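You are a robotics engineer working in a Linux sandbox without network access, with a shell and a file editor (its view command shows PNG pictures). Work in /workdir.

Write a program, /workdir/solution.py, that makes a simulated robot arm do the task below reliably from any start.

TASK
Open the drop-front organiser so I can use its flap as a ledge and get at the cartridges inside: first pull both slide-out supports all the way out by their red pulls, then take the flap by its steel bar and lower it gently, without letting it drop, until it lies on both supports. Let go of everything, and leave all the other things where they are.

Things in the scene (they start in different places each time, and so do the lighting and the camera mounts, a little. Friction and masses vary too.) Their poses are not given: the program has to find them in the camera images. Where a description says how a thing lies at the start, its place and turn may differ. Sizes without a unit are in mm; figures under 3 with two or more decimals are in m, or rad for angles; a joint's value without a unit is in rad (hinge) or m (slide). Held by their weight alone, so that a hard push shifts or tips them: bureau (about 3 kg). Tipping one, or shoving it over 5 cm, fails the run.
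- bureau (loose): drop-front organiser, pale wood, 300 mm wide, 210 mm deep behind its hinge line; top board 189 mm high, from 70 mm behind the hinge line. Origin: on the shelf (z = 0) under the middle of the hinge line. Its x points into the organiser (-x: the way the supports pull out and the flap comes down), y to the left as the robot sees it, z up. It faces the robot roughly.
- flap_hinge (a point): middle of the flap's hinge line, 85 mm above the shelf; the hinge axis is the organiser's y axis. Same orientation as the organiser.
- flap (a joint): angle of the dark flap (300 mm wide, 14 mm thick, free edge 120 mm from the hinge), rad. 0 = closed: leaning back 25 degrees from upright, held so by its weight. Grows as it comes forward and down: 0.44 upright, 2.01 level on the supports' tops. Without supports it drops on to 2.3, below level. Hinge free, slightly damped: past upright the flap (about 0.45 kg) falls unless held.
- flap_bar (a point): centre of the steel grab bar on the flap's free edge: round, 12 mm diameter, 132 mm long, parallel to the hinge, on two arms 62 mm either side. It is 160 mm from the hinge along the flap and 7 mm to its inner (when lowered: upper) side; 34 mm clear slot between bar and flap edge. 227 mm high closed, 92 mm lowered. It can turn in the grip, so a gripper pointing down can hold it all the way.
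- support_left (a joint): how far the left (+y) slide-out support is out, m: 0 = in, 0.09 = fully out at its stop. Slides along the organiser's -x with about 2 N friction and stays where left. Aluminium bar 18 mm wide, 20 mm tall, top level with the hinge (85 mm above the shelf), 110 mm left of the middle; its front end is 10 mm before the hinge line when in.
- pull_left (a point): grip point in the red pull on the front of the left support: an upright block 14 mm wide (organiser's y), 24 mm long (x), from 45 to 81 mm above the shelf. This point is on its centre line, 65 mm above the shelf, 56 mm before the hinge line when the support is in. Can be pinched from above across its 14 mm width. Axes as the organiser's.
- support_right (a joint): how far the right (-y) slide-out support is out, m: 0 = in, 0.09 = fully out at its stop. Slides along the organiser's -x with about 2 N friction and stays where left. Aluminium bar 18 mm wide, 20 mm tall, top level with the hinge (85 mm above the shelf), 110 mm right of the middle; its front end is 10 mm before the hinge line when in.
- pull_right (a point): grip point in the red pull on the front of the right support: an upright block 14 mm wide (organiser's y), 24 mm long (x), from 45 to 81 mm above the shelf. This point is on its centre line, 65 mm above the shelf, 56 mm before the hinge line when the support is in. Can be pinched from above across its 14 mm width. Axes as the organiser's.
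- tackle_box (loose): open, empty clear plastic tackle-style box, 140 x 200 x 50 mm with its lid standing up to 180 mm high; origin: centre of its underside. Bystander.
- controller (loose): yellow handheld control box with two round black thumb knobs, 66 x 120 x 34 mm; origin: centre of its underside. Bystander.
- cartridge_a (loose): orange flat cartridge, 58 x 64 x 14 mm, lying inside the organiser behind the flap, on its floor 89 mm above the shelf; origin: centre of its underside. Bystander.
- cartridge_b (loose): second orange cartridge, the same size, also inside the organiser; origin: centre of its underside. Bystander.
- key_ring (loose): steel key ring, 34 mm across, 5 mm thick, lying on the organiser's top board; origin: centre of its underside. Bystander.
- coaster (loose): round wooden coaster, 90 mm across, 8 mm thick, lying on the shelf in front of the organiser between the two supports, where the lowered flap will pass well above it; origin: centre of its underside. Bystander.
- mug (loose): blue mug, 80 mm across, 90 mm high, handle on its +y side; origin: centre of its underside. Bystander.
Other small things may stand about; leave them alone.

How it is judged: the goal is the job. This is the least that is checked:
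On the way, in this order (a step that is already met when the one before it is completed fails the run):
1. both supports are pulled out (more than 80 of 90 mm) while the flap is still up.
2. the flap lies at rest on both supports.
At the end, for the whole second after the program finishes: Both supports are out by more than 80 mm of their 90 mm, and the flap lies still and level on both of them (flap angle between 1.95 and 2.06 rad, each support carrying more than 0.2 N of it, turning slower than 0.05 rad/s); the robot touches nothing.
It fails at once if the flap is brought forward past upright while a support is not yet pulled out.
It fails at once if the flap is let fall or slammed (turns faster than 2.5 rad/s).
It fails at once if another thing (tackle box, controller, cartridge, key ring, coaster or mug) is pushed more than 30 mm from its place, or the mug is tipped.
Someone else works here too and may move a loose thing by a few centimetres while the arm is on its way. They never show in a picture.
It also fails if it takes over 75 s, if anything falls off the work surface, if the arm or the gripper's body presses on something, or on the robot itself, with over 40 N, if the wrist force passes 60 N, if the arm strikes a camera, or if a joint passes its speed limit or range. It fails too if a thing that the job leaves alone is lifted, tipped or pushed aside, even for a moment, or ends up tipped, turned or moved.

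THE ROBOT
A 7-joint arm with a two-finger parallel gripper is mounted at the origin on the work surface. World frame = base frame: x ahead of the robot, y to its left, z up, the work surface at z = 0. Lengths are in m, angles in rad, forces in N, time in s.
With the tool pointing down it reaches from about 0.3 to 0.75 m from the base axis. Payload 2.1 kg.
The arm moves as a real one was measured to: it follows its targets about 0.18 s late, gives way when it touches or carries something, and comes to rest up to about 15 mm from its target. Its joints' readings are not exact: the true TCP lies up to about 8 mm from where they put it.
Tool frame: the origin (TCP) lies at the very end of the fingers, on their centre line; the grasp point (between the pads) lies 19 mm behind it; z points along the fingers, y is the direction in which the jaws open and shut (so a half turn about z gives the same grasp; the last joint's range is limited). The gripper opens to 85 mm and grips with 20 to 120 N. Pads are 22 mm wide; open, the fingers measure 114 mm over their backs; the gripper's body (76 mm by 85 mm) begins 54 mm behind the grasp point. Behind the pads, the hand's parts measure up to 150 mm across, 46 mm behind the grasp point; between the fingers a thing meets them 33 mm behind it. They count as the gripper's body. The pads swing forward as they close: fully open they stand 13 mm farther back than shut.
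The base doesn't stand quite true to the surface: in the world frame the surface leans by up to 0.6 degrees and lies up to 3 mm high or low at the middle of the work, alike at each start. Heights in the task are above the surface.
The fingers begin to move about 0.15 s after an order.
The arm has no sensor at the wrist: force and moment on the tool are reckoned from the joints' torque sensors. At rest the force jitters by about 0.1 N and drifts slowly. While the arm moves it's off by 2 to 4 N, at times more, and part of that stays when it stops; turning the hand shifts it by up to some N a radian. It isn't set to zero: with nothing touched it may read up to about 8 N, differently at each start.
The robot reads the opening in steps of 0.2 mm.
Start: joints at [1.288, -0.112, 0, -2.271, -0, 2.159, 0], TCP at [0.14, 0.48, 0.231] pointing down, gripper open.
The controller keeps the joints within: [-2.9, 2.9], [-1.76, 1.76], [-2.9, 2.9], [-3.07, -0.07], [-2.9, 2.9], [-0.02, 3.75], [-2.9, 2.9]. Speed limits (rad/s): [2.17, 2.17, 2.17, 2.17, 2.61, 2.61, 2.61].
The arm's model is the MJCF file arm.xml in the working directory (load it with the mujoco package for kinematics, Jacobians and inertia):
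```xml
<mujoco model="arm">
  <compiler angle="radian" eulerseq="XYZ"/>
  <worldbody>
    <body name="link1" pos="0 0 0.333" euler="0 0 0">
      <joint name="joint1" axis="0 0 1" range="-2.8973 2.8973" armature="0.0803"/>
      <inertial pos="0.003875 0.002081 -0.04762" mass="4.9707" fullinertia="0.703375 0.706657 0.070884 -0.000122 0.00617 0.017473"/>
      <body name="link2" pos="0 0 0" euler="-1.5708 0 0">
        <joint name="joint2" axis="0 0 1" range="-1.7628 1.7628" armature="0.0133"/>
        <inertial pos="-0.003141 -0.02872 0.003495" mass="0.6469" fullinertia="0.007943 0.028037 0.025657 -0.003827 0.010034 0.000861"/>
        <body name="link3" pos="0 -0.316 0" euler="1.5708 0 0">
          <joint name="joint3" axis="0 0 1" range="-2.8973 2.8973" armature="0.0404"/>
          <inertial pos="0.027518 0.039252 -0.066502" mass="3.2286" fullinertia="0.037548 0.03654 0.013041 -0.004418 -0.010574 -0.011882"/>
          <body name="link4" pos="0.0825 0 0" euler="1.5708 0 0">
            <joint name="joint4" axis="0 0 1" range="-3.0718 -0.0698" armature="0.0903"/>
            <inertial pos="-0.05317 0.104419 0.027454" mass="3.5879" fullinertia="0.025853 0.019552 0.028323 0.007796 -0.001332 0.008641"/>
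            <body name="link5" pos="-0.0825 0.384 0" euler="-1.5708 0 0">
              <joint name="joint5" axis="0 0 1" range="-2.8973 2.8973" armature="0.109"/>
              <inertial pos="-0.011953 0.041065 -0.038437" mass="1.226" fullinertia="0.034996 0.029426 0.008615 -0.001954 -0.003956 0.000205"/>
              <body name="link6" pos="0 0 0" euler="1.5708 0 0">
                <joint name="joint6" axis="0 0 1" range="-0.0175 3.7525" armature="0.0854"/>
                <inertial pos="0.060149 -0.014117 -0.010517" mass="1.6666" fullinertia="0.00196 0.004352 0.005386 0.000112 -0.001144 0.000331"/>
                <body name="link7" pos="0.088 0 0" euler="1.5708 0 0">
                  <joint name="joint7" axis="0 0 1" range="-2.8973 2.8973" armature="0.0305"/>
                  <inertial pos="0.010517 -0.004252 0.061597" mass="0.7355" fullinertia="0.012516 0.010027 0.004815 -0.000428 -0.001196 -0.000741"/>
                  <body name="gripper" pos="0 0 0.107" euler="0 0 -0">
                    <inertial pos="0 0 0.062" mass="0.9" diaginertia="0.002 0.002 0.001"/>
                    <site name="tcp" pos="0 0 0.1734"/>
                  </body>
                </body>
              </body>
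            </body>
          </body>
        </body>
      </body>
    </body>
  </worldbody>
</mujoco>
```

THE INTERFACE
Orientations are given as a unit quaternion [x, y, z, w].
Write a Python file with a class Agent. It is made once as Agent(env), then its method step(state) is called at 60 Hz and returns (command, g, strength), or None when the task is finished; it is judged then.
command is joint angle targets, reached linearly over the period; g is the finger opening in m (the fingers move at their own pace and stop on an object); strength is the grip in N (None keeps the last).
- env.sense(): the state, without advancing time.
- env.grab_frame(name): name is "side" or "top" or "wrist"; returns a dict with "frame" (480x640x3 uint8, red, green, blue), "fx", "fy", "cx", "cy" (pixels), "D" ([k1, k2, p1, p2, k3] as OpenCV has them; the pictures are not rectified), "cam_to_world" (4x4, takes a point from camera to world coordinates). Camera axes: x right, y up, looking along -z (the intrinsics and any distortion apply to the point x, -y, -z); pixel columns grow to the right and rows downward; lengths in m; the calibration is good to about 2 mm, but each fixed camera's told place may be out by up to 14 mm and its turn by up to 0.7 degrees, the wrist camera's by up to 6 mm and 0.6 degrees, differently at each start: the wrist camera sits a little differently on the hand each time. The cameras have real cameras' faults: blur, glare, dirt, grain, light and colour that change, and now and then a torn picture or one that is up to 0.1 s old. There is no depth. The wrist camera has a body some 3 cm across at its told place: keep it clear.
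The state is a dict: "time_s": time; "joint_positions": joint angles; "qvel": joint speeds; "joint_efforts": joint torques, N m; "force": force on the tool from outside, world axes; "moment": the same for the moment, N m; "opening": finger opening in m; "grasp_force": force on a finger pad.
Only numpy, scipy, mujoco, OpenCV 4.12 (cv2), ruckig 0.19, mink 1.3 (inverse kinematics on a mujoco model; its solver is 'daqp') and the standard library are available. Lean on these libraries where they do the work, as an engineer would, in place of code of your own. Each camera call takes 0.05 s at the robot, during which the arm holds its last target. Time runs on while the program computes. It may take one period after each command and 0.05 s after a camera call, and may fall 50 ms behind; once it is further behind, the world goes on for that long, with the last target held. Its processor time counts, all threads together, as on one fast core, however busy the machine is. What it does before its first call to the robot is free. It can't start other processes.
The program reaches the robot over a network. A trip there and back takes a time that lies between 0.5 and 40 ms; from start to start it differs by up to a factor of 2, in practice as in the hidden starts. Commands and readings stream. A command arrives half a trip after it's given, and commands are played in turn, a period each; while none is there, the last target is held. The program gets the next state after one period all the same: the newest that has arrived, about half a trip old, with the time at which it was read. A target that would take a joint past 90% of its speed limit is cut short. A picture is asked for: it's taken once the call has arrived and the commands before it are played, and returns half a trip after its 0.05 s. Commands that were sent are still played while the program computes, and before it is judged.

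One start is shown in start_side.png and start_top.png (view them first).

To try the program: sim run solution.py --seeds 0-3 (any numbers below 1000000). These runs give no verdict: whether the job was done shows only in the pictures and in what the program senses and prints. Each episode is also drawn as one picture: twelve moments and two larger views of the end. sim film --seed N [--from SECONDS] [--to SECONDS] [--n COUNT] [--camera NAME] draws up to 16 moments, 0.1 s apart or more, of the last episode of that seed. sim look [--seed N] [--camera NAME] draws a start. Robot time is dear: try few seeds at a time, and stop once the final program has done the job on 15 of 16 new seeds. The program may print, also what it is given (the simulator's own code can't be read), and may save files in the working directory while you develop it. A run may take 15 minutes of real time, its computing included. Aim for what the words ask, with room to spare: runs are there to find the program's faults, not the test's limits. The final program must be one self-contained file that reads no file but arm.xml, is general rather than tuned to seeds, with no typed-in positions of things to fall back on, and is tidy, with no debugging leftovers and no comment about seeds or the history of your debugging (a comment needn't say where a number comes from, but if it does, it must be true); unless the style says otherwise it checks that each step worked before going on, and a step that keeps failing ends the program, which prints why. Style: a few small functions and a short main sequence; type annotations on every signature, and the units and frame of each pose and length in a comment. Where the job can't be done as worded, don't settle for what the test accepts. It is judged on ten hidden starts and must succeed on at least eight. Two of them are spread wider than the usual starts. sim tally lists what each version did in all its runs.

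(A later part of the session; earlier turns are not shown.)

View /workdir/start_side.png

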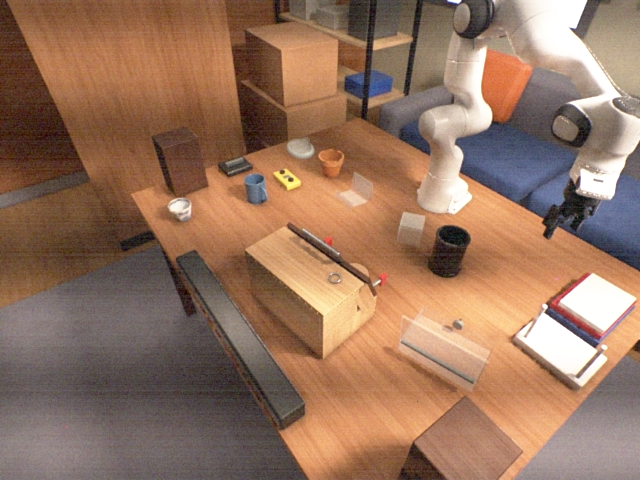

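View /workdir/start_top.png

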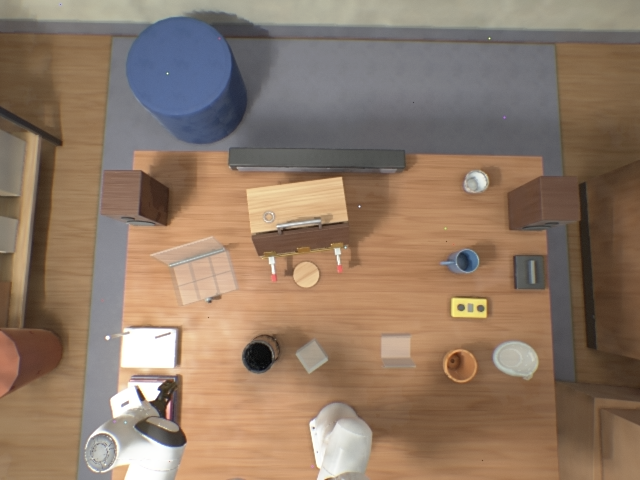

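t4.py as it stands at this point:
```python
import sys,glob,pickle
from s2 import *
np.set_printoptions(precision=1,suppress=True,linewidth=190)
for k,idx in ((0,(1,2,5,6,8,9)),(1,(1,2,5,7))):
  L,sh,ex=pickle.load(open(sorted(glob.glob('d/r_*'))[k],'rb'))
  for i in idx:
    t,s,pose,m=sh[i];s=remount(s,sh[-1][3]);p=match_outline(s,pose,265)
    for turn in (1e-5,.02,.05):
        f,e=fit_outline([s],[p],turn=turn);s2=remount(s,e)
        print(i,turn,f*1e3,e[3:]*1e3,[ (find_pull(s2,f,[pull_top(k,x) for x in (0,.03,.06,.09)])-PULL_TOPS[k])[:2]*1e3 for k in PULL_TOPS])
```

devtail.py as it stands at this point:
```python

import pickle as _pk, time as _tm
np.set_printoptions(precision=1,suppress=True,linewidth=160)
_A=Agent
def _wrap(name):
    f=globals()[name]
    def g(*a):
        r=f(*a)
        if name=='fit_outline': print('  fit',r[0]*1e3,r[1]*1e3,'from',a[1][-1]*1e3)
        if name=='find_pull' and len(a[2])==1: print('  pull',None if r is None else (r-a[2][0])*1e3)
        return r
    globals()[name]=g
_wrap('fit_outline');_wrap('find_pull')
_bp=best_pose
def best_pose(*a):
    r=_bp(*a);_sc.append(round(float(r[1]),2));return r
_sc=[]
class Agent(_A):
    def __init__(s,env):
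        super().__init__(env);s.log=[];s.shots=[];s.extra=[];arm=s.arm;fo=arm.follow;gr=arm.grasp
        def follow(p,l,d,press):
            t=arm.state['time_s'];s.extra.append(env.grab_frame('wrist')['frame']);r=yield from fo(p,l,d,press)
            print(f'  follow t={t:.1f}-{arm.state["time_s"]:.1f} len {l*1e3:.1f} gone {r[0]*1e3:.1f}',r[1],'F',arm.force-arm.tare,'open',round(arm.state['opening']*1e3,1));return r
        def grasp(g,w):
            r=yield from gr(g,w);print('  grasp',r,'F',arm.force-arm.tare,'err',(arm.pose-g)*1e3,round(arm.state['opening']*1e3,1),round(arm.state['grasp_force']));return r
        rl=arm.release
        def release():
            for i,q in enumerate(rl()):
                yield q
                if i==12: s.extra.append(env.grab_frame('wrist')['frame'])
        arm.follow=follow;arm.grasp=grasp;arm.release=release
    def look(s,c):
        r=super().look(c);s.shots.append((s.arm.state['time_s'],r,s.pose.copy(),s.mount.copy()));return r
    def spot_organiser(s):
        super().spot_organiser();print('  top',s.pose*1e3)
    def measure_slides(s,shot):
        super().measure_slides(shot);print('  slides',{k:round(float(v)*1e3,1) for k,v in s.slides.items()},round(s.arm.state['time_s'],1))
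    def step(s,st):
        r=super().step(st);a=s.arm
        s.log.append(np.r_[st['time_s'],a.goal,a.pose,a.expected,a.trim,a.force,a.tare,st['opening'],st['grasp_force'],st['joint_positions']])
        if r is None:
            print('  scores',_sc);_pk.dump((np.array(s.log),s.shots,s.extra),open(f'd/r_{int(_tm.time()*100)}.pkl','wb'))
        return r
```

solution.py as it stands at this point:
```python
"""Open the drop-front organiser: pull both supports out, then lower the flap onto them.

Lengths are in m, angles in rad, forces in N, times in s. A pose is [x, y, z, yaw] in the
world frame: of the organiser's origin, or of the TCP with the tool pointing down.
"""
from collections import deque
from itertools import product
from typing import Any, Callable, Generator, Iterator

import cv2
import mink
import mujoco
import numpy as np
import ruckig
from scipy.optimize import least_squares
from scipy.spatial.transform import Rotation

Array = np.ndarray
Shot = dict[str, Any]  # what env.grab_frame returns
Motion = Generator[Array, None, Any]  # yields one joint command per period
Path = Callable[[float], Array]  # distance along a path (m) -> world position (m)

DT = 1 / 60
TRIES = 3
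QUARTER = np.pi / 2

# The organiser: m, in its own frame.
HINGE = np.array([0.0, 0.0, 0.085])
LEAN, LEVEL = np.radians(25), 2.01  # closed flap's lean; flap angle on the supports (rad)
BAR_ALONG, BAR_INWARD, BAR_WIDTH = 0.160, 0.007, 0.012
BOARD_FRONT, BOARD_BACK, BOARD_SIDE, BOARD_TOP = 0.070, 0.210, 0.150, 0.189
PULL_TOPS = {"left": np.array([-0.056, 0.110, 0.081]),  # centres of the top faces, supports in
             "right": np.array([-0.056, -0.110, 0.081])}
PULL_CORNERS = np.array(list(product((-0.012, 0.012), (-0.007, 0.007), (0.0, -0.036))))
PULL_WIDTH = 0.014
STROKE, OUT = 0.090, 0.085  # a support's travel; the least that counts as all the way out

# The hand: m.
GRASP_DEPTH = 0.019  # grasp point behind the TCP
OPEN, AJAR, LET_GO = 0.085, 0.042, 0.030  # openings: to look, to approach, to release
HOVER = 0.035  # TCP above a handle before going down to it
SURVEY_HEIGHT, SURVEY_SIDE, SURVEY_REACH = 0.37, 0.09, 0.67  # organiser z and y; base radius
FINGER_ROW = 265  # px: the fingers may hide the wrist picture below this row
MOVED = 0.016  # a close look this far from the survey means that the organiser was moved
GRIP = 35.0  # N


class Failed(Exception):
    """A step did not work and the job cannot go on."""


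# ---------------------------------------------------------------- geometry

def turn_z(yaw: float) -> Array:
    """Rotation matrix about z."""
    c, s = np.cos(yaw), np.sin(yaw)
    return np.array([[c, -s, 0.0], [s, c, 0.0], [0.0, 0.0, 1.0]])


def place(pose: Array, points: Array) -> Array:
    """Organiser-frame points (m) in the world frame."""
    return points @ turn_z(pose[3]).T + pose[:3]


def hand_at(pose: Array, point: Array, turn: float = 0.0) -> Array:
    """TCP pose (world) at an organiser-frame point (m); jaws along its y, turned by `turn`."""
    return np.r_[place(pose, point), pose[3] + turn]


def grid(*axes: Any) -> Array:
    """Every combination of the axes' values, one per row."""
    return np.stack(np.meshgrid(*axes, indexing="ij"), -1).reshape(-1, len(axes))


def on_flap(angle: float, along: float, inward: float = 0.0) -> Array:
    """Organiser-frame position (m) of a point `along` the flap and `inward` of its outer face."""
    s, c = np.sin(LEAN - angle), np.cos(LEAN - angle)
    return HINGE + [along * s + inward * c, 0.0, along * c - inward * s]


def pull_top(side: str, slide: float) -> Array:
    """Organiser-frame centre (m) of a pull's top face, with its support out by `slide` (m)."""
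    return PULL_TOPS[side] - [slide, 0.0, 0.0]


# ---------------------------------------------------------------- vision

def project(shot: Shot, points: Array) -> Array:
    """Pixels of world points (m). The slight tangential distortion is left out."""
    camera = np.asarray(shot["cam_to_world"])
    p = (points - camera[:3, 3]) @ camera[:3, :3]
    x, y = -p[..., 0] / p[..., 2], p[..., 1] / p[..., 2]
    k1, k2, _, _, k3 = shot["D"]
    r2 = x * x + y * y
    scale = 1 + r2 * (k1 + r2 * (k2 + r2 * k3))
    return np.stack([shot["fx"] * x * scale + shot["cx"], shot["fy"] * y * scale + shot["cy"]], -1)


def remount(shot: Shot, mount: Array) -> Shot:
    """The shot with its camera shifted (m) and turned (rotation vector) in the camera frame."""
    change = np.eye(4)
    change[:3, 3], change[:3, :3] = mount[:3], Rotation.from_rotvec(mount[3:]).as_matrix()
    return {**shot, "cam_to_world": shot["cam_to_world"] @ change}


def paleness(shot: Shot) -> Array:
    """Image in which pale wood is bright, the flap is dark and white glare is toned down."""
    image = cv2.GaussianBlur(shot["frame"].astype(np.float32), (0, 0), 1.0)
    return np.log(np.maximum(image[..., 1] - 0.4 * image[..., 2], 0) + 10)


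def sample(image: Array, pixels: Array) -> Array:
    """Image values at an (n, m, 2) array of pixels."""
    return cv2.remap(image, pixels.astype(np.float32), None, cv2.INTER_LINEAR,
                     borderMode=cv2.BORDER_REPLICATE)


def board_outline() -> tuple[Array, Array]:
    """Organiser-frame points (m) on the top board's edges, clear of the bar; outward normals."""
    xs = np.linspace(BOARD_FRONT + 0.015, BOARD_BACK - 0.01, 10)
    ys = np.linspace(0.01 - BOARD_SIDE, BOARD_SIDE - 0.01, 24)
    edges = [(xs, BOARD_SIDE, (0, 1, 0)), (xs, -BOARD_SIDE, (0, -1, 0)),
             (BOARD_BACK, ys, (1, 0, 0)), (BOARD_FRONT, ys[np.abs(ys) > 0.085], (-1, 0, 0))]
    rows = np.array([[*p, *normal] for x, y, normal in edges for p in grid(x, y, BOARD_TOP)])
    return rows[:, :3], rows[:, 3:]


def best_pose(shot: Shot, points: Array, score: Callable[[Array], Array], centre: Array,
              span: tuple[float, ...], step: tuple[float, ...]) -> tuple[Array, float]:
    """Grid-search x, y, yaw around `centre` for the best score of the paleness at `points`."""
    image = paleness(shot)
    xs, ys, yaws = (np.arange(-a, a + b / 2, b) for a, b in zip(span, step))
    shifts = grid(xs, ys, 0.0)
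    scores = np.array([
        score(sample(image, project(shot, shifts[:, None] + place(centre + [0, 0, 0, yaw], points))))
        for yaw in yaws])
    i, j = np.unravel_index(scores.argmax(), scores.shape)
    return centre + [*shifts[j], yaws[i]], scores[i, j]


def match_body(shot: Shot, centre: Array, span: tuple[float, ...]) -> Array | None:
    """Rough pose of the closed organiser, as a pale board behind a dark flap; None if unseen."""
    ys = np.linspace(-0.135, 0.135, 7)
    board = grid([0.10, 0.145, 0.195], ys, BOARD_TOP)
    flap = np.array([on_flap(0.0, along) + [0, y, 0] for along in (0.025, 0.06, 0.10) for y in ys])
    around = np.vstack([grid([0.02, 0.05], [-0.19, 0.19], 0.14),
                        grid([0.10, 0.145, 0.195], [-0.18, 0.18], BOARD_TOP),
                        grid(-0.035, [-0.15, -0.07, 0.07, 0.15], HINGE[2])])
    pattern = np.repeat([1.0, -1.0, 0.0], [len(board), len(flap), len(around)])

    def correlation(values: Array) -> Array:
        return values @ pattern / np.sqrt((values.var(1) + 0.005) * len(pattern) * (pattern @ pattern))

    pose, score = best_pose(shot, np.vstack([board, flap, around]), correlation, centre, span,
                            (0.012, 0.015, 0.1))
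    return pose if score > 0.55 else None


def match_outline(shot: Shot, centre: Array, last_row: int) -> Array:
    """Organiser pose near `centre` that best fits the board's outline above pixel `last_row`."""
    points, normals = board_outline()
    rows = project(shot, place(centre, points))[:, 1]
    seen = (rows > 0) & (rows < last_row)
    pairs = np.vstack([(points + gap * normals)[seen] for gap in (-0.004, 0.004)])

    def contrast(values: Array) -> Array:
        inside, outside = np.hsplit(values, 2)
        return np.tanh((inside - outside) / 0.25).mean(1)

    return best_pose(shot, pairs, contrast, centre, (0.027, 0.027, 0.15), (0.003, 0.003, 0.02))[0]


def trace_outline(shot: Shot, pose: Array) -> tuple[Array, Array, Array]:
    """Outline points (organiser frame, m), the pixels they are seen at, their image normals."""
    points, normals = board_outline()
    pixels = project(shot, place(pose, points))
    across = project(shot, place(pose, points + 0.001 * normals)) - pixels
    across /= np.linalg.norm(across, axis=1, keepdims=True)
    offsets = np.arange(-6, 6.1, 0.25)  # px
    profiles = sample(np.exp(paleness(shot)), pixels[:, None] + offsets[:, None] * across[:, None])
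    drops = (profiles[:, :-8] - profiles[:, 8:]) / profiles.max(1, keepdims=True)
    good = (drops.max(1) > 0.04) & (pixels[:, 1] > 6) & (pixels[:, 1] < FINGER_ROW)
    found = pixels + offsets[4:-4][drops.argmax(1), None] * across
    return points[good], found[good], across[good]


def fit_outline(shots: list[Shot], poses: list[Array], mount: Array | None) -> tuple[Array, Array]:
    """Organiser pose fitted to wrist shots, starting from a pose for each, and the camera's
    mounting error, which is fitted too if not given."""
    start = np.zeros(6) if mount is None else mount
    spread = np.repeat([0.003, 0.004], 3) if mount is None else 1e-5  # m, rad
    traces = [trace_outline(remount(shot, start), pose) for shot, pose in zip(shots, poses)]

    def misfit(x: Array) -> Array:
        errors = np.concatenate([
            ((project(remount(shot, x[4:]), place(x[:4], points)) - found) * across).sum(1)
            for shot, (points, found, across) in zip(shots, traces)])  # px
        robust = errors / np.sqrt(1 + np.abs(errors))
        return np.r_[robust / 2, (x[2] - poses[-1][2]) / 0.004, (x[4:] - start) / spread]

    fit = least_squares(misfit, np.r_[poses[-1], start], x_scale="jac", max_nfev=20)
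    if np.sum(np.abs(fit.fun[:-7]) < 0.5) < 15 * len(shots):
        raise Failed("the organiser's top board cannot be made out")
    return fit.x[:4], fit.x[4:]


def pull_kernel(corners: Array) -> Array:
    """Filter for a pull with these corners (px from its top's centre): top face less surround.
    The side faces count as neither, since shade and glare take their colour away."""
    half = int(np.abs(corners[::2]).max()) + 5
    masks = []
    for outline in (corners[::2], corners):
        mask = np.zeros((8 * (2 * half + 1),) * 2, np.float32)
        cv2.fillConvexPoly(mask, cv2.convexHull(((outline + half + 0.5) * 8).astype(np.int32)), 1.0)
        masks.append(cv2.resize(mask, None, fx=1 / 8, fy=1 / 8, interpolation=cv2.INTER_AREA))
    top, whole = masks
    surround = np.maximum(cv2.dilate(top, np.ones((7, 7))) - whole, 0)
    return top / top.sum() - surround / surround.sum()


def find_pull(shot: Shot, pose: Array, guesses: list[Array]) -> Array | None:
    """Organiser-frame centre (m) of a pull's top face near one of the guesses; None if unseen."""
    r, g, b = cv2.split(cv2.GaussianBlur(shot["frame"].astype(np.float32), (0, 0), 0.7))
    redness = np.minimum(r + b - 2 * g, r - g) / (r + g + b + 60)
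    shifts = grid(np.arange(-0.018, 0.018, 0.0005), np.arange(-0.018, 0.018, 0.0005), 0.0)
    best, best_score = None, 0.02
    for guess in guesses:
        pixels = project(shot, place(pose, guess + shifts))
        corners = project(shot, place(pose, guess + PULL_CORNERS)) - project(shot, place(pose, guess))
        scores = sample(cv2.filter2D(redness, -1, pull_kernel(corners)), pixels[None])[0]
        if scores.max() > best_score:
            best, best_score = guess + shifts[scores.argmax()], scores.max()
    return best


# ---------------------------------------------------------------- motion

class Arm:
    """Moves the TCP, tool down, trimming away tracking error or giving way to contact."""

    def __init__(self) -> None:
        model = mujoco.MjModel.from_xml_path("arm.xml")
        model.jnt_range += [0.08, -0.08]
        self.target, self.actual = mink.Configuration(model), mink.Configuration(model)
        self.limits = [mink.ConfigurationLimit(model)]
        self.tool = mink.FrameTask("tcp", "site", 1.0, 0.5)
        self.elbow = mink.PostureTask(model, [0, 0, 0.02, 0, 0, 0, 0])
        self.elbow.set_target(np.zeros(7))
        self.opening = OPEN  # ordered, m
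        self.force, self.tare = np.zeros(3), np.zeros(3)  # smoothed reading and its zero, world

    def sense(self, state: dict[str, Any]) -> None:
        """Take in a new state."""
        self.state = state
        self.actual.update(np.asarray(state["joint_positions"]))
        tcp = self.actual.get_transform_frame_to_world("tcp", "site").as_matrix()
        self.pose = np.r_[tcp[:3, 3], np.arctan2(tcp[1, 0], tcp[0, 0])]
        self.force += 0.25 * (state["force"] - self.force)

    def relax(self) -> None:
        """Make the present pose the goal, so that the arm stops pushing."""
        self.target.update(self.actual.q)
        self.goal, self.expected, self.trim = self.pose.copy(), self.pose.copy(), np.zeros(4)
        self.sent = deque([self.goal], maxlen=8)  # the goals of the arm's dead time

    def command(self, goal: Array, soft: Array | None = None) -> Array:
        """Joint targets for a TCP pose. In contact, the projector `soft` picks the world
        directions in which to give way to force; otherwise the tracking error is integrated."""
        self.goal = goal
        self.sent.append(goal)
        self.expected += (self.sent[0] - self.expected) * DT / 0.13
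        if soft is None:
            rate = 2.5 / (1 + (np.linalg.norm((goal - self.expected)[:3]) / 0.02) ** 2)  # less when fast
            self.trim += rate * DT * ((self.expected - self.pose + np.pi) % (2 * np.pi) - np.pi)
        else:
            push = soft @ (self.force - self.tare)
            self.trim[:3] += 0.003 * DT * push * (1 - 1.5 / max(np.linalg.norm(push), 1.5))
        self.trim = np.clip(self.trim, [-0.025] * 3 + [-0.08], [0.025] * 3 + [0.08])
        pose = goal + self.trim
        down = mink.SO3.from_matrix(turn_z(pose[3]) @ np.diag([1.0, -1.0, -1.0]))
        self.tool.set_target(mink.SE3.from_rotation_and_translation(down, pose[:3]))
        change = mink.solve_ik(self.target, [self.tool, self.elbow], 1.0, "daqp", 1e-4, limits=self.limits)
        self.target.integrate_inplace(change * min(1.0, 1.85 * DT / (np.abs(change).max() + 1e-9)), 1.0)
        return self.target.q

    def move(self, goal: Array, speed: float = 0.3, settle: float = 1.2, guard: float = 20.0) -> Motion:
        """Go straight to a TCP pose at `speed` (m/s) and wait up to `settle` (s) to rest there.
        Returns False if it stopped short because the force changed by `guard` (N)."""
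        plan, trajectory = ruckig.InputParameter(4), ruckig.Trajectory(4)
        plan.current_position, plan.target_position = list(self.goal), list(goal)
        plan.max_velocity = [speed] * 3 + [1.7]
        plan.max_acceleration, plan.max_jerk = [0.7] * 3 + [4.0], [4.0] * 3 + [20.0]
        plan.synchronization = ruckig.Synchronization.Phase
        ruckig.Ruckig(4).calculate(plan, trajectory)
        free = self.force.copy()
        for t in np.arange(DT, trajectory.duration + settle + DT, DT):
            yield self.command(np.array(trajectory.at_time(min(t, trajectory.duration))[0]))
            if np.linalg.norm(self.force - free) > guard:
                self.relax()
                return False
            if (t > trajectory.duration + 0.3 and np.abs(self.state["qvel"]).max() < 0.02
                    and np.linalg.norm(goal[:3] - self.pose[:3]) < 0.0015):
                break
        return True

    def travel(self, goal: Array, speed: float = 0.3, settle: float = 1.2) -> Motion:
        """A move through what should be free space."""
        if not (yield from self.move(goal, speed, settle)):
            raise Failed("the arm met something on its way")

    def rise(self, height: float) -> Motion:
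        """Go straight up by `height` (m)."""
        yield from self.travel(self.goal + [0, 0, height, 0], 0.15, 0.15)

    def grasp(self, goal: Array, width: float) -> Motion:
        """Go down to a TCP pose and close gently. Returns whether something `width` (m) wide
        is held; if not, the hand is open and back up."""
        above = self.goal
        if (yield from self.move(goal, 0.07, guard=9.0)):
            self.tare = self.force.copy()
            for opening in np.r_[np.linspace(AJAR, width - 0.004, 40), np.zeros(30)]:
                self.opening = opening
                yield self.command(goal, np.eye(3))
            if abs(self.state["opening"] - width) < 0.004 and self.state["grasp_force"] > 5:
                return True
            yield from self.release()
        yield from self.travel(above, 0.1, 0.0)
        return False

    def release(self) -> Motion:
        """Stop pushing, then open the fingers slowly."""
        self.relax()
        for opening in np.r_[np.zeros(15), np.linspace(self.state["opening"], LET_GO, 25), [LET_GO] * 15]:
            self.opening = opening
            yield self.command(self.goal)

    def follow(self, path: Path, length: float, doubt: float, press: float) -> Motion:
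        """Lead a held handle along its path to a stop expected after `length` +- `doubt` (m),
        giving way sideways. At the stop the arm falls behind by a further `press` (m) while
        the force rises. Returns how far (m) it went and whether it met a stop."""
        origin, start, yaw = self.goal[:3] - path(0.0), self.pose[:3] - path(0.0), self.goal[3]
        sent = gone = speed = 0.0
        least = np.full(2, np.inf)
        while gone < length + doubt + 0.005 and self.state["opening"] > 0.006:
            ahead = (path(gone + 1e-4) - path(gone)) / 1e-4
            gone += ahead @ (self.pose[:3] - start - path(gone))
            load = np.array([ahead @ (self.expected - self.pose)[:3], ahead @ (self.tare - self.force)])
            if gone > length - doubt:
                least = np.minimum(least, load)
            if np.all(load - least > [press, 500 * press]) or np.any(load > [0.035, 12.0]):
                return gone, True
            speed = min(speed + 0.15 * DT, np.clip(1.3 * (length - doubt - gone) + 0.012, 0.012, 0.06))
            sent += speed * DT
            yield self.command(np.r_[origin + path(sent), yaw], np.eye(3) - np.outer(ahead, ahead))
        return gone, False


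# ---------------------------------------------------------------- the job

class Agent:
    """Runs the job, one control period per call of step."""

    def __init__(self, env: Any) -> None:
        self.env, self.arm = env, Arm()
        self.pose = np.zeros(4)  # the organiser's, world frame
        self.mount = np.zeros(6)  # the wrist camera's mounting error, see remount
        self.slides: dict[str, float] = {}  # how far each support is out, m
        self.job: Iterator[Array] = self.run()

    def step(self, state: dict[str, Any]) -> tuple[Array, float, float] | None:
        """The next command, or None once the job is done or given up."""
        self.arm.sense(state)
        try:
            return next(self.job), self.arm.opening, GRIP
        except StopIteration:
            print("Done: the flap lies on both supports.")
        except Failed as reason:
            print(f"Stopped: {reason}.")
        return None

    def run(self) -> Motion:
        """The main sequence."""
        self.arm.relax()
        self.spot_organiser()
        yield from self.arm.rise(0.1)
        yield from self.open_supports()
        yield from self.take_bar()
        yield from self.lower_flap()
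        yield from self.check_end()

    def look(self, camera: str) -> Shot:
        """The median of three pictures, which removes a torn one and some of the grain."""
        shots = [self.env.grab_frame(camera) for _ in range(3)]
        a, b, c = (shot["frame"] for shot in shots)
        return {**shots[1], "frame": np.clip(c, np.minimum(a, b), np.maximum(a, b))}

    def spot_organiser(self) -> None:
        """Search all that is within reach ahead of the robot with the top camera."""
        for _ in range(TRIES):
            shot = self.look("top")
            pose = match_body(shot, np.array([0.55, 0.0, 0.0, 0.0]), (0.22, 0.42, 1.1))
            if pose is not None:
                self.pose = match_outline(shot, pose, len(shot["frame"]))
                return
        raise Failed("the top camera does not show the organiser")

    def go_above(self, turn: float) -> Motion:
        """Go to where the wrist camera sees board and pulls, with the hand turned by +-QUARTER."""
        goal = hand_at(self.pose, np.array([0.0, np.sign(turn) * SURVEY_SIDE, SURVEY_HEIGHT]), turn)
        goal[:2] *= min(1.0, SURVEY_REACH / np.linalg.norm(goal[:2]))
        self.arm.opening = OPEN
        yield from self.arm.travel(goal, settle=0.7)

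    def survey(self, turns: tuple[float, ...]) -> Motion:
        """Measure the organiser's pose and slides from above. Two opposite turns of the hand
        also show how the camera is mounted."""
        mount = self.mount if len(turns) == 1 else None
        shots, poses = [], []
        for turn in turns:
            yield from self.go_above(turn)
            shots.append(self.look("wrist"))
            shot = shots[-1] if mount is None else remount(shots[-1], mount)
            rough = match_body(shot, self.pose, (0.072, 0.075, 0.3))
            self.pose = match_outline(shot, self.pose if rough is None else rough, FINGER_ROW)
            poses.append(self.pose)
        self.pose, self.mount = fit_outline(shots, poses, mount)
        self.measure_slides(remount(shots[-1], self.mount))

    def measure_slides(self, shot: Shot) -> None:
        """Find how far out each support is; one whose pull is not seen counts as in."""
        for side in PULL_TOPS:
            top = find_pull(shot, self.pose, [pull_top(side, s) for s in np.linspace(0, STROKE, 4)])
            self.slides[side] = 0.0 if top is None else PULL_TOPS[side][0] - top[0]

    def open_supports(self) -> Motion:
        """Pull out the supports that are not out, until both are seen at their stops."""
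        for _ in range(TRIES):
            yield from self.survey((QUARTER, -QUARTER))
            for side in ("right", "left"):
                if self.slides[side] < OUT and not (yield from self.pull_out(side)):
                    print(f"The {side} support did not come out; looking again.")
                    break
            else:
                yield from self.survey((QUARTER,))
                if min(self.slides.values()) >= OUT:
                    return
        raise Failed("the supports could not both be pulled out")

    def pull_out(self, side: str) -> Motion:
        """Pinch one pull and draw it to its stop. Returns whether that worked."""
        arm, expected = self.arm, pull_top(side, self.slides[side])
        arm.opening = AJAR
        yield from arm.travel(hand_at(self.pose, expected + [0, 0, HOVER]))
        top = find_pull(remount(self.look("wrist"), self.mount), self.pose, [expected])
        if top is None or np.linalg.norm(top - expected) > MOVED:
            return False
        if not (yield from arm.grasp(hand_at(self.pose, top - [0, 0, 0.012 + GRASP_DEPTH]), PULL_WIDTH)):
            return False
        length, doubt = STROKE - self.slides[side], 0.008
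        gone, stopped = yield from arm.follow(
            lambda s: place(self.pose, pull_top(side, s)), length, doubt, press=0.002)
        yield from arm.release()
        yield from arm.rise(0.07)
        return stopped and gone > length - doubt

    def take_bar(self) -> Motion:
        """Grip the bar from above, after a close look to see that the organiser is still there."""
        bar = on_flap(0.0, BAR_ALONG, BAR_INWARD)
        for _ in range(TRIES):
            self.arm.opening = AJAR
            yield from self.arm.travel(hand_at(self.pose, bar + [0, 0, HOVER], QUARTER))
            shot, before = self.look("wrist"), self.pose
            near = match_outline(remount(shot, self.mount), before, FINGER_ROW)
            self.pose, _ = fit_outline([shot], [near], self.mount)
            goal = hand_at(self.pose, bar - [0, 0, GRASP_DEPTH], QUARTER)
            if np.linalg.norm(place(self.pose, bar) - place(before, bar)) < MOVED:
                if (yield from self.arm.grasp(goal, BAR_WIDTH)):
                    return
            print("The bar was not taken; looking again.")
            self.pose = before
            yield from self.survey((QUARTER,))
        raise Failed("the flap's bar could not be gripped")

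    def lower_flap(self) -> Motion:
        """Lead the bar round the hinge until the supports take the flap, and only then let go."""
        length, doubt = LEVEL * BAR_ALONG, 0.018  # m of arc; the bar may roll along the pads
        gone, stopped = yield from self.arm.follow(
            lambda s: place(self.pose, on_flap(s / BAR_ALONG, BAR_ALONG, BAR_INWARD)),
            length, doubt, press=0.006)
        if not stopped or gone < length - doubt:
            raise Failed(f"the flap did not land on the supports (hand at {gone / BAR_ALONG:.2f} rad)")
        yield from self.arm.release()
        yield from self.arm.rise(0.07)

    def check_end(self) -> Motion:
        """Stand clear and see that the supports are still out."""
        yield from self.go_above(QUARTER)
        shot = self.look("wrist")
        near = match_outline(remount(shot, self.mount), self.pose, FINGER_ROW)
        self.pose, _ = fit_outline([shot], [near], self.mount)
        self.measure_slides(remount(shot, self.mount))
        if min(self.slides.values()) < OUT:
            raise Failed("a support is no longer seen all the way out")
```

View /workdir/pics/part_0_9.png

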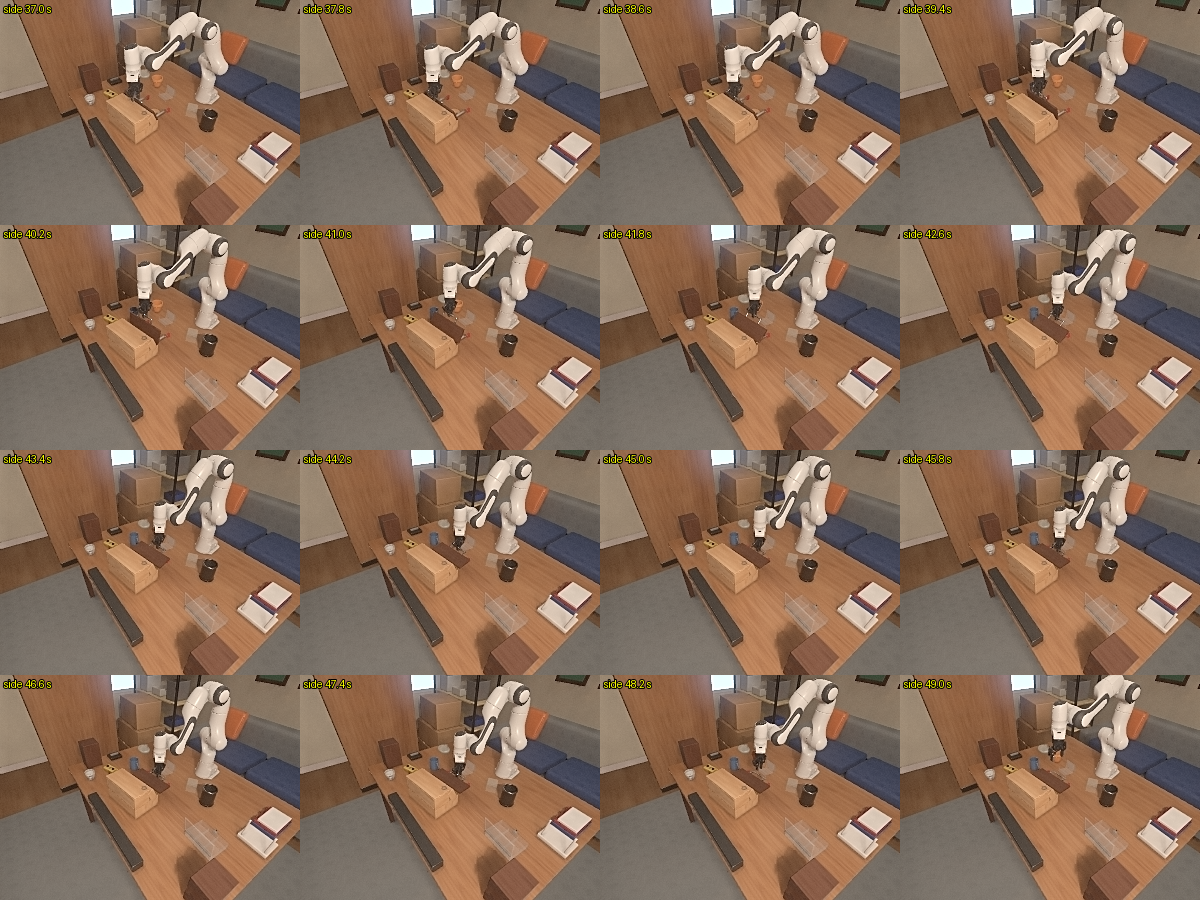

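```bash
cd /workdir; python - <<'E'
s=open('solution.py').read()
def R(a,b):
    global s
    assert s.count(a)==1,a
    s=s.replace(a,b)
def B(a,b,new):
    global s
    i=s.index(a);j=s.index(b,i) if b else len(s)
    s=s[:i]+new+s[j:]
B("def remount(","def paleness",'''def corrected(shot: Shot, error: Array) -> Shot:
    """The shot with its camera's error put right: the mount's shift (3, m) and turn (3, rad)
    in the camera frame, then the hand's tilt about world x and y (2, rad)."""
    mount = np.eye(4)
    mount[:3, 3], mount[:3, :3] = error[:3], Rotation.from_rotvec(error[3:6]).as_matrix()
    camera = shot["cam_to_world"] @ mount
    camera[:3, :3] = Rotation.from_rotvec([*error[6:], 0.0]).as_matrix() @ camera[:3, :3]
    return {**shot, "cam_to_world": camera}


''')
R('''def match_body(shot: Shot, centre: Array, span: tuple[float, ...]) -> Array | None:
    """Rough pose of the closed organiser, as a pale board behind a dark flap; None if unseen."""''',
'''def match_body(shot: Shot) -> Array | None:
    """Rough pose of the closed organiser, a pale board behind a dark flap, sought wherever the
    arm can reach ahead of itself; None if unseen."""''')
R('''correlation, centre, span,
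                            (0.012, 0.015, 0.1))''','''correlation,
                            np.array([0.55, 0.0, 0.0, 0.0]), (0.22, 0.42, 1.1), (0.012, 0.015, 0.1))''')
B("def match_outline(","def trace_outline",'''def match_outline(shot: Shot, pose: Array, last_row: int = FINGER_ROW) -> Array:
    """Organiser pose, within some 7 cm of `pose`, that best fits the board's outline as seen
    above pixel `last_row`."""
    def contrast(values: Array) -> Array:
        inside, outside = np.hsplit(values, 2)
        return np.tanh((inside - outside) / 0.25).mean(1)

    points, normals = board_outline()
    for gap, span, step in ((0.007, (0.072, 0.072, 0.28), (0.006, 0.006, 0.04)),
                            (0.003, (0.012, 0.012, 0.06), (0.002, 0.002, 0.015))):
        rows = project(shot, place(pose, points))[:, 1]
        seen = (rows > 0) & (rows < last_row)
        pairs = np.vstack([(points - gap * normals)[seen], (points + gap * normals)[seen]])
        pose, _ = best_pose(shot, pairs, contrast, pose, span, step)
    return pose


''')
B("def fit_outline(","def pull_kernel",'''def fit_outline(shots: list[Shot], poses: list[Array], spread: Array) -> tuple[Array, Array]:
    """Organiser pose fitted to wrist shots, starting from a pose for each, and the camera's
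    error (see corrected), whose parts are thought to be about `spread` in size."""
    traces = [trace_outline(shot, pose) for shot, pose in zip(shots, poses)]

    def misfit(x: Array) -> Array:
        errors = np.concatenate([
            ((project(corrected(shot, x[4:] * spread), place(x[:4], points)) - found) * across).sum(1)
            for shot, (points, found, across) in zip(shots, traces)])  # px
        return np.r_[errors / np.sqrt(1 + np.abs(errors)), (x[2] - poses[-1][2]) / 0.003, x[4:]]

    fit = least_squares(misfit, np.r_[poses[-1], np.zeros(8)], x_scale="jac", max_nfev=20)
    if np.sum(np.abs(fit.fun[:-9]) < 1) < 15 * len(shots):
        raise Failed("the organiser's top board cannot be made out")
    return fit.x[:4], fit.x[4:] * spread


''')
R("GRIP = 35.0  # N\n",'''GRIP = 25.0  # N

# Likely sizes of the wrist camera's errors (m, rad), laid out as in corrected().
MOUNT_SPREAD = np.array([0.003] * 3 + [0.004] * 3 + [0.0] * 2)
TILT_SPREAD = np.array([0.0] * 6 + [0.03] * 2)
''')
R("doubt: float, press: float) -> Motion:","doubt: float, press: tuple[float, float]) -> Motion:")
R("""At the stop the arm falls behind by a further `press` (m) while
        the force rises. Returns""","""The stop is met once both the arm's lag and the force against it
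        have risen by `press` (m, N). Returns""")
R("[press, 500 * press]","press")
R("press=0.002)","press=(0.002, 1.0))")
R("press=0.006)","press=(0.003, 3.0))")
R("np.zeros(6)  # the wrist camera's mounting error, see remount","np.zeros(8)  # the wrist camera's mounting error, see corrected()")
R("self.slides: dict[str, float] = {}  #","self.slides = dict.fromkeys(PULL_TOPS, 0.0)  #")
R('''        return {**shots[1], "frame": np.clip(c, np.minimum(a, b), np.maximum(a, b))}
''','''        shot = {**shots[1], "frame": np.clip(c, np.minimum(a, b), np.maximum(a, b))}
        return corrected(shot, self.mount) if camera == "wrist" else shot
''')
R("match_body(shot, np.array([0.55, 0.0, 0.0, 0.0]), (0.22, 0.42, 1.1))","match_body(shot)")
R('"""Search all that is within reach ahead of the robot with the top camera."""','"""Find the organiser roughly with the top camera."""')
B("    def survey(","    def pull_out",'''    def survey(self, calibrate: bool = False) -> Motion:
        """Measure the organiser's pose and slides from above. To `calibrate` the camera's mount
        as well, look twice, half a turn apart. A support whose pull is hidden keeps its value."""
        if calibrate:
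            self.mount = np.zeros(8)
        shots, poses = [], []
        for turn in (QUARTER, -QUARTER) if calibrate else (QUARTER,):
            yield from self.go_above(turn)
            shots.append(self.look("wrist"))
            self.pose = match_outline(shots[-1], self.pose)
            poses.append(self.pose)
        self.pose, error = fit_outline(shots, poses, TILT_SPREAD + calibrate * MOUNT_SPREAD)
        self.mount[:6] += error[:6]
        for side in PULL_TOPS:
            guesses = [pull_top(side, slide) for slide in np.linspace(0, STROKE, 4)]
            top = find_pull([corrected(shot, error) for shot in shots], self.pose, guesses)
            if top is not None:
                self.slides[side] = PULL_TOPS[side][0] - top[0]

    def open_supports(self) -> Motion:
        """Pull out the supports that are not out, until a survey shows both at their stops."""
        yield from self.survey(calibrate=True)
        for _ in range(TRIES):
            worked = True
            for side in ("right", "left"):
                if worked and self.slides[side] < OUT:
                    worked = yield from self.pull_out(side)
            yield from self.survey(calibrate=not worked)
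            if min(self.slides.values()) >= OUT:
                return
            print("A support is not out yet; trying again.")
        raise Failed("the supports could not both be pulled out")

''')
B("def find_pull(","# ------",'''def find_pull(shots: list[Shot], pose: Array, guesses: list[Array]) -> Array | None:
    """Organiser-frame centre (m) of a pull's top face near one of the guesses, from the shot
    that shows it best; None if unseen."""
    shifts = grid(np.arange(-0.018, 0.018, 0.0005), np.arange(-0.018, 0.018, 0.0005), 0.0)
    best, best_score = None, 0.02
    for shot, guess in product(shots, guesses):
        r, g, b = cv2.split(cv2.GaussianBlur(shot["frame"].astype(np.float32), (0, 0), 0.7))
        redness = np.minimum(r + b - 2 * g, r - g) / (r + g + b + 60)
        pixels = project(shot, place(pose, guess + shifts))
        corners = project(shot, place(pose, guess + PULL_CORNERS)) - project(shot, place(pose, guess))
        scores = sample(cv2.filter2D(redness, -1, pull_kernel(corners)), pixels[None])[0]
        if scores.max() > best_score:
            best, best_score = guess + shifts[scores.argmax()], scores.max()
    return best


''')
R('find_pull(remount(self.look("wrist"), self.mount), ','find_pull([self.look("wrist")], ')
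R("[0, 0, HOVER]))","[0, 0, HOVER]), settle=0.8)")
R("[0, 0, HOVER], QUARTER))","[0, 0, HOVER], QUARTER), settle=0.8)")
R("        return stopped and gone > length - doubt\n","""        if stopped and gone > length - doubt:
            self.slides[side] = STROKE
        return self.slides[side] == STROKE
""")
B('            shot, before = self.look','        raise Failed("the flap\'s bar','''            shot = self.look("wrist")
            pose, _ = fit_outline([shot], [match_outline(shot, self.pose)], np.zeros(8))
            if np.linalg.norm(place(pose, bar) - place(self.pose, bar)) < MOVED:
                goal = hand_at(pose, bar - [0, 0, GRASP_DEPTH], QUARTER)
                if (yield from self.arm.grasp(goal, BAR_WIDTH)):
                    return
            print("The bar was not taken; looking again.")
            yield from self.survey(calibrate=True)
''')
B("        yield from self.go_above(QUARTER)\n        shot","        if min(self.slides.values()) < OUT:\n            raise","        yield from self.survey()\n")
open('solution.py','w').write(s)
d=open('devtail.py').read()
i=d.index("    def measure_slides");j=d.index("    def step")
d=d[:i]+'''    def survey(s,calibrate=False):
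        yield from super().survey(calibrate);print('  slides',{k:round(float(v)*1e3,1) for k,v in s.slides.items()},round(s.arm.state['time_s'],1))
'''+d[j:]
d=d.replace("'from',a[1][-1]*1e3","'views',(np.array(a[1])-r[0]).ravel()*1e3")
open('devtail.py','w').write(d)
E
cat > t4.py <<'E'
import sys,glob,pickle,time
from solution import *
np.set_printoptions(precision=1,suppress=True,linewidth=190)
rng=np.random.default_rng(0)
for k,idx in ((0,((1,2),(5,6),(8,9))),(1,((1,2),(5,),(6,),(7,)))):
  L,sh,ex=pickle.load(open(sorted(glob.glob('d/r_*'))[k],'rb'))
  for I in idx:
    S=[sh[i][1] for i in I];t=time.time();P=[match_outline(sh[i][1],sh[i][2]) for i in I]
    f,e=fit_outline(S,P,TILT_SPREAD+MOUNT_SPREAD*(len(I)>1))
    print(I,f*1e3,e*1e3,[ (find_pull([corrected(s,e) for s in S],f,[pull_top(k,x) for x in (0,.03,.06,.09)])-PULL_TOPS[k])[:2]*1e3 for k in PULL_TOPS],round(time.time()-t,2))
    print('   recover',np.array([np.abs(match_outline(S[0],P[0]+rng.uniform(-1,1,4)*[.055,.055,0,.2])-P[0])[:2].max() for _ in range(10)])*1e3)
E
python t4.py
```

```text
(1, 2) [574.  -81.9   2.  142.1] [-2.9  0.5 -2.   0.2 -2.3 -0.5 20.2  1.8] [array([-20. ,  -0.5]), array([-7. , -3.5])] 0.37
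   recover [ 2.7 38.6  1.2  2.7  0.6  0.7  1.2  0.6  2.4 39.2]
(5, 6) [569.8 -79.    3.7 113.1] [-3.1 -0.1 -1.7 -1.1 -3.7 -1.  26.1  0.7] [array([-19.,  -1.]), array([-92. ,  -0.5])] 0.36
   recover [0.4 1.1 0.6 1.4 0.6 1.5 0.9 1.4 2.  1.2]
(8, 9) [570.8 -80.8   4.5 114.5] [-3.1  0.  -1.4 -1.  -3.1 -0.8 22.6 -2.5] [array([-18.,  -1.]), array([-90.5,   0. ])] 0.36
   recover [0.4 0.6 1.6 0.6 1.4 1.8 0.3 1.5 0.8 1.2]
(1, 2) [572.9 -81.9   1.8 142. ] [-2.7  0.4 -1.8  0.3 -1.9 -0.4 20.5  4.9] [array([-20.,   0.]), array([-7.5, -3.5])] 0.36
   recover [0.9 1.6 0.7 2.7 1.9 2.3 2.9 0.7 1.2 0.9]
(5,) [568.7 -83.2   5.8 136.1] [ 0.  -0.  -0.   0.  -0.  -0.  21.3  8.4] [array([-90.5,   0. ]), array([-91.,   0.])] 0.16
   recover [2.3 3.  1.2 1.8 0.5 2.2 1.6 0.8 2.8 0.3]
(6,) [567.2 -84.4   6.1 147.3] [-0.  -0.   0.   0.   0.  -0.   9.5 13.2] [array([-89. ,   0.5]), array([-93.,   0.])] 0.14
   recover [0.4 2.8 1.1 0.8 3.  1.  3.3 2.  4.1 4.1]
(7,) [569.7 -81.8   6.2 135. ] [-0.  -0.   0.   0.   0.   0.  24.8  4.8] [array([-90. ,   0.5]), array([-91.5,  -0.5])] 0.16
   recover [3.1 2.7 3.2 3.1 1.5 0.9 1.1 3.  1.6 2.3]
```

```bash
cd /workdir; python - <<'E'
s=open('solution.py').read()
def R(a,b):
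    global s
    assert s.count(a)==1,a
    s=s.replace(a,b)
R('''        rows = project(shot, place(pose, points))[:, 1]
        seen = (rows > 0) & (rows < last_row)
        pairs = np.vstack([(points - gap * normals)[seen], (points + gap * normals)[seen]])
        pose, _ = best_pose(shot, pairs''','''        pairs = np.vstack([points - gap * normals, points + gap * normals])
        pose, _ = best_pose(upper, pairs''')
R('''    points, normals = board_outline()
    for gap''','''    points, normals = board_outline()
    upper = {**shot, "frame": shot["frame"][:last_row]}
    for gap''')
R("FINGER_ROW = 265 ","FINGER_ROW = 272 ")
open('solution.py','w').write(s)
E
python t4.py | grep rec; cat solution.py devtail.py > dev.py; sim run dev.py --seeds 2,8,11,31
```

```text
   recover [2.7 1.4 1.2 2.7 0.6 0.7 1.2 0.6 2.4 0.8]
   recover [0.4 0.9 0.6 1.4 0.6 1.5 1.1 1.4 1.4 1.2]
   recover [0.4 0.6 1.6 0.6 1.4 1.8 0.3 1.5 0.8 1.2]
   recover [0.9 1.6 0.7 2.7 1.9 0.3 1.1 0.7 0.8 0.9]
   recover [2.3 3.  1.2 1.8 2.4 2.2 1.6 2.6 2.8 0.3]
   recover [7.6 0.8 1.1 1.2 1.  1.  1.3 0.9 2.1 2.1]
   recover [1.1 2.7 3.2 3.1 1.5 0.9 1.1 3.  1.6 2.3]
seed 2: ran (50.87 s, 0.65 s of it while the program computed)
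  peaks (forces smoothed over 0.04 s; joint_speed as a share of its limit): {'wrist_N': 7.38, 'joint_speed': 0.68}
  printed:
      top [ 578. -112.    0. -715.]
      fit [ 562.6 -113.5   -0.2 -745.5] [-2.8  3.9  1.3  5.7 -0.4  0.1 32.9 12.4] views [  7.4  -6.5   0.2   5.5   3.4 -20.5   0.2   5.5]
      slides {'left': 23.0, 'right': 19.0} 8.1
      pull [13. -6.  0.]
      grasp True F [0.6 1.7 1.1] err [2.6 0.4 1.4 8.8] 13.8 24
      follow t=14.0-17.1 len 71.0 gone 74.6 True F [ 2.4 -2.5 -0.1] open 13.8
      pull [ 6.  -5.5  0. ]
      grasp True F [-1.9  0.1  3.1] err [ 2.   0.8  1.3 -8.9] 14.0 24
      follow t=24.2-27.1 len 67.0 gone 69.5 True F [ 2.  -4.7 -0.5] open 13.8
      fit [ 557.8 -120.6    2.7 -735.2] [-0.   0.   0.  -0.   0.   0.  17.6 18.5] views [ 8.7 -8.9 -2.8  4.7]
      slides {'left': 90.5, 'right': 93.0} 31.3
      fit [ 567.  -123.5    6.3 -731. ] [0. 0. 0. 0. 0. 0. 0. 0.] views [  8.9   0.9  -3.6 -44.2]
      grasp True F [-2.8  1.9  1.5] err [-2.9  2.2  1.1 -0.6] 10.8 25
      follow t=37.0-45.1 len 321.6 gone 327.7 True F [-3.1  1.7  6.1] open 10.8
      fit [ 559.6 -121.8    2.7 -733.3] [-0.   0.  -0.  -0.   0.  -0.  16.2 14.3] views [ 6.3 -6.9 -0.  -1.9]
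      slides {'left': 90.5, 'right': 92.5} 49.2
    Done: the flap lies on both supports.
      scores [0.92, 0.97, 0.86, 0.81, 0.78, 0.84, 0.78, 0.97, 0.85, 0.72, 0.64, 0.95, 0.91]
seed 8: ran (50.45 s, 0.62 s of it while the program computed)
  peaks (forces smoothed over 0.04 s; joint_speed as a share of its limit): {'wrist_N': 8.54, 'joint_speed': 0.67}
  printed:
      top [520. 200.   0. 525.]
      fit [521.2 204.9   1.1 491.2] [ 0.5  2.  -0.6  4.3 -2.3 -0.7 17.5 13.7] views [  6.8  -2.9  -1.1   3.8   8.8 -12.9  -1.1  18.8]
      slides {'left': 7.5, 'right': 5.0} 7.4
      pull [ 4. -7.  0.]
      grasp True F [-1.2  1.4  1.2] err [-0.2  3.5  0.2  9.5] 13.8 24
      follow t=13.7-16.9 len 85.0 gone 88.2 True F [ 3.9  3.8 -0.5] open 13.8
      pull [-4. -5.  0.]
      grasp True F [ 0.4  1.  -0.5] err [-0.4  2.2 -1.3 -3.3] 14.0 25
      follow t=25.0-27.6 len 82.5 gone 82.0 True F [ 3.7  2.9 -1.3] open 13.8
      fit [524.  202.7   3.8 498.7] [ 0.  -0.  -0.  -0.   0.   0.  17.2  5.6] views [ 3.2 -5.7 -2.7  2.5]
      slides {'left': 89.5, 'right': 90.5} 31.9
      fit [524.6 199.3   3.7 511.4] [0. 0. 0. 0. 0. 0. 0. 0.] views [ 1.4 -0.6  0.1  2.3]
      grasp True F [-1.8  0.1  0.2] err [-1.1 -0.6 -0.4 -0. ] 11.1 25
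      follow t=36.9-44.7 len 321.6 gone 325.1 True F [-2.7 -1.2  6.8] open 11.1
      fit [523.4 204.1   4.1 497.4] [-0.  -0.   0.  -0.   0.   0.  20.7  6.7] views [ 2.7 -7.4 -0.3  1.3]
      slides {'left': 88.5, 'right': 90.0} 48.8
    Done: the flap lies on both supports.
      scores [0.96, 0.93, 0.78, 0.85, 0.8, 0.96, 0.93, 0.97, 0.92, 0.75, 0.68, 0.95, 0.93]
seed 11: ran (49.55 s, 0.62 s of it while the program computed)
  peaks (forces smoothed over 0.04 s; joint_speed as a share of its limit): {'wrist_N': 8.47, 'joint_speed': 0.68}
  printed:
      top [ 526.  -32.    0. -300.]
      fit [ 541.9  -39.4    0.2 -321.5] [-3.2  4.7  1.1  5.1  0.7  0.3 15.1  8. ] views [  4.1   1.4  -0.2  -3.5   4.1 -12.6  -0.2  11.5]
      slides {'left': 21.5, 'right': 12.5} 7.3
      pull [ 3. -1.  0.]
      grasp True F [-1.3  2.6  3.2] err [ 2.2  2.2 -0.6  7.1] 13.8 28
      follow t=13.2-16.1 len 77.5 gone 79.6 True F [ 3.9  0.3 -1.5] open 13.8
      pull [-2.5  0.5  0. ]
      grasp True F [-1.  -0.6  1.3] err [ 1.2  1.9 -1.3  2. ] 13.8 27
      follow t=24.0-26.6 len 68.5 gone 68.0 True F [ 4.2 -2.9 -0. ] open 13.8
      fit [ 543.2  -41.5    1.6 -318.5] [ 0.   0.  -0.  -0.   0.   0.   9.9  2.6] views [ 2.7 -3.8 -1.4 -3. ]
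      slides {'left': 89.5, 'right': 91.5} 30.9
      fit [ 544.3  -41.1    3.3 -312.1] [0. 0. 0. 0. 0. 0. 0. 0.] views [  4.9   1.6  -1.7 -31.3]
      grasp True F [-1.8  1.6  1.3] err [-2.7  1.1 -0.7 -1. ] 11.1 25
      follow t=35.8-43.8 len 321.6 gone 327.9 True F [-2.3  0.4  5.7] open 11.1
      fit [ 542.3  -40.8    2.1 -317.6] [ 0.   0.  -0.   0.   0.   0.  10.5  4.6] views [ 2.9 -4.7 -0.5 -0.8]
      slides {'left': 90.0, 'right': 91.5} 47.9
    Done: the flap lies on both supports.
      scores [0.92, 0.79, 0.6, 0.98, 0.93, 0.92, 0.88, 0.98, 0.94, 0.78, 0.71, 0.95, 0.92]
seed 31: ran (51.98 s, 0.63 s of it while the program computed)
  peaks (forces smoothed over 0.04 s; joint_speed as a share of its limit): {'wrist_N': 7.64, 'joint_speed': 0.68}
  printed:
      top [ 634. -206.    0.  175.]
      fit [ 615.6 -213.3    0.6  149.9] [-5.4 -1.3 -1.   2.1  2.5  0.8 24.7  9. ] views [ -1.6 -10.7  -0.6  10.1  10.4  -6.7  -0.6  10.1]
      slides {'left': 2.0, 'right': 15.0} 8.0
      pull [ 8. -8.  0.]
      grasp True F [-1.2  3.8  1.9] err [ 2.4  2.6 -0.3  7. ] 14.0 25
      follow t=14.7-17.7 len 75.0 gone 79.2 True F [ 2.6 -0.6 -1.6] open 14.0
      pull [ 0. -7.  0.]
      grasp True F [-0.9  3.   0.8] err [ 1.1  3.3  1.7 -3.5] 14.0 25
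      follow t=25.3-28.4 len 88.0 gone 89.8 True F [ 2.7  0.1 -1.1] open 14.0
      fit [ 616.4 -218.3    1.3  154.3] [-0.  -0.   0.  -0.  -0.  -0.  15.1  7.2] views [ 5.2 -5.  -0.7  5.5]
      slides {'left': 94.0, 'right': 94.5} 32.7
      fit [ 619.3 -220.     6.1  162.2] [0. 0. 0. 0. 0. 0. 0. 0.] views [  5.1   3.7  -4.8 -37.9]
      grasp True F [-0.2  1.4 -0.9] err [-1.2  0.1 -0.1 -0.1] 11.1 25
      follow t=38.5-46.2 len 321.6 gone 322.5 True F [-2.9  1.2  6.2] open 10.8
      fit [ 617.1 -217.8    3.2  152.4] [ 0.  -0.   0.   0.  -0.  -0.  19.4  5. ] views [ 3.4 -8.5 -1.9  1.9]
      slides {'left': 92.0, 'right': 93.5} 50.3
    Done: the flap lies on both supports.
      scores [0.97, 0.82, 0.72, 0.8, 0.77, 0.84, 0.8, 0.8, 0.77, 0.73, 0.71, 0.97, 0.92]
seed 2 drawn, picture: /workdir/pics/film_10_2.png
seed 8 drawn, picture: /workdir/pics/film_10_8.png
seed 11 drawn, picture: /workdir/pics/film_10_11.png
seed 31 drawn, picture: /workdir/pics/film_10_31.png
4 run
```

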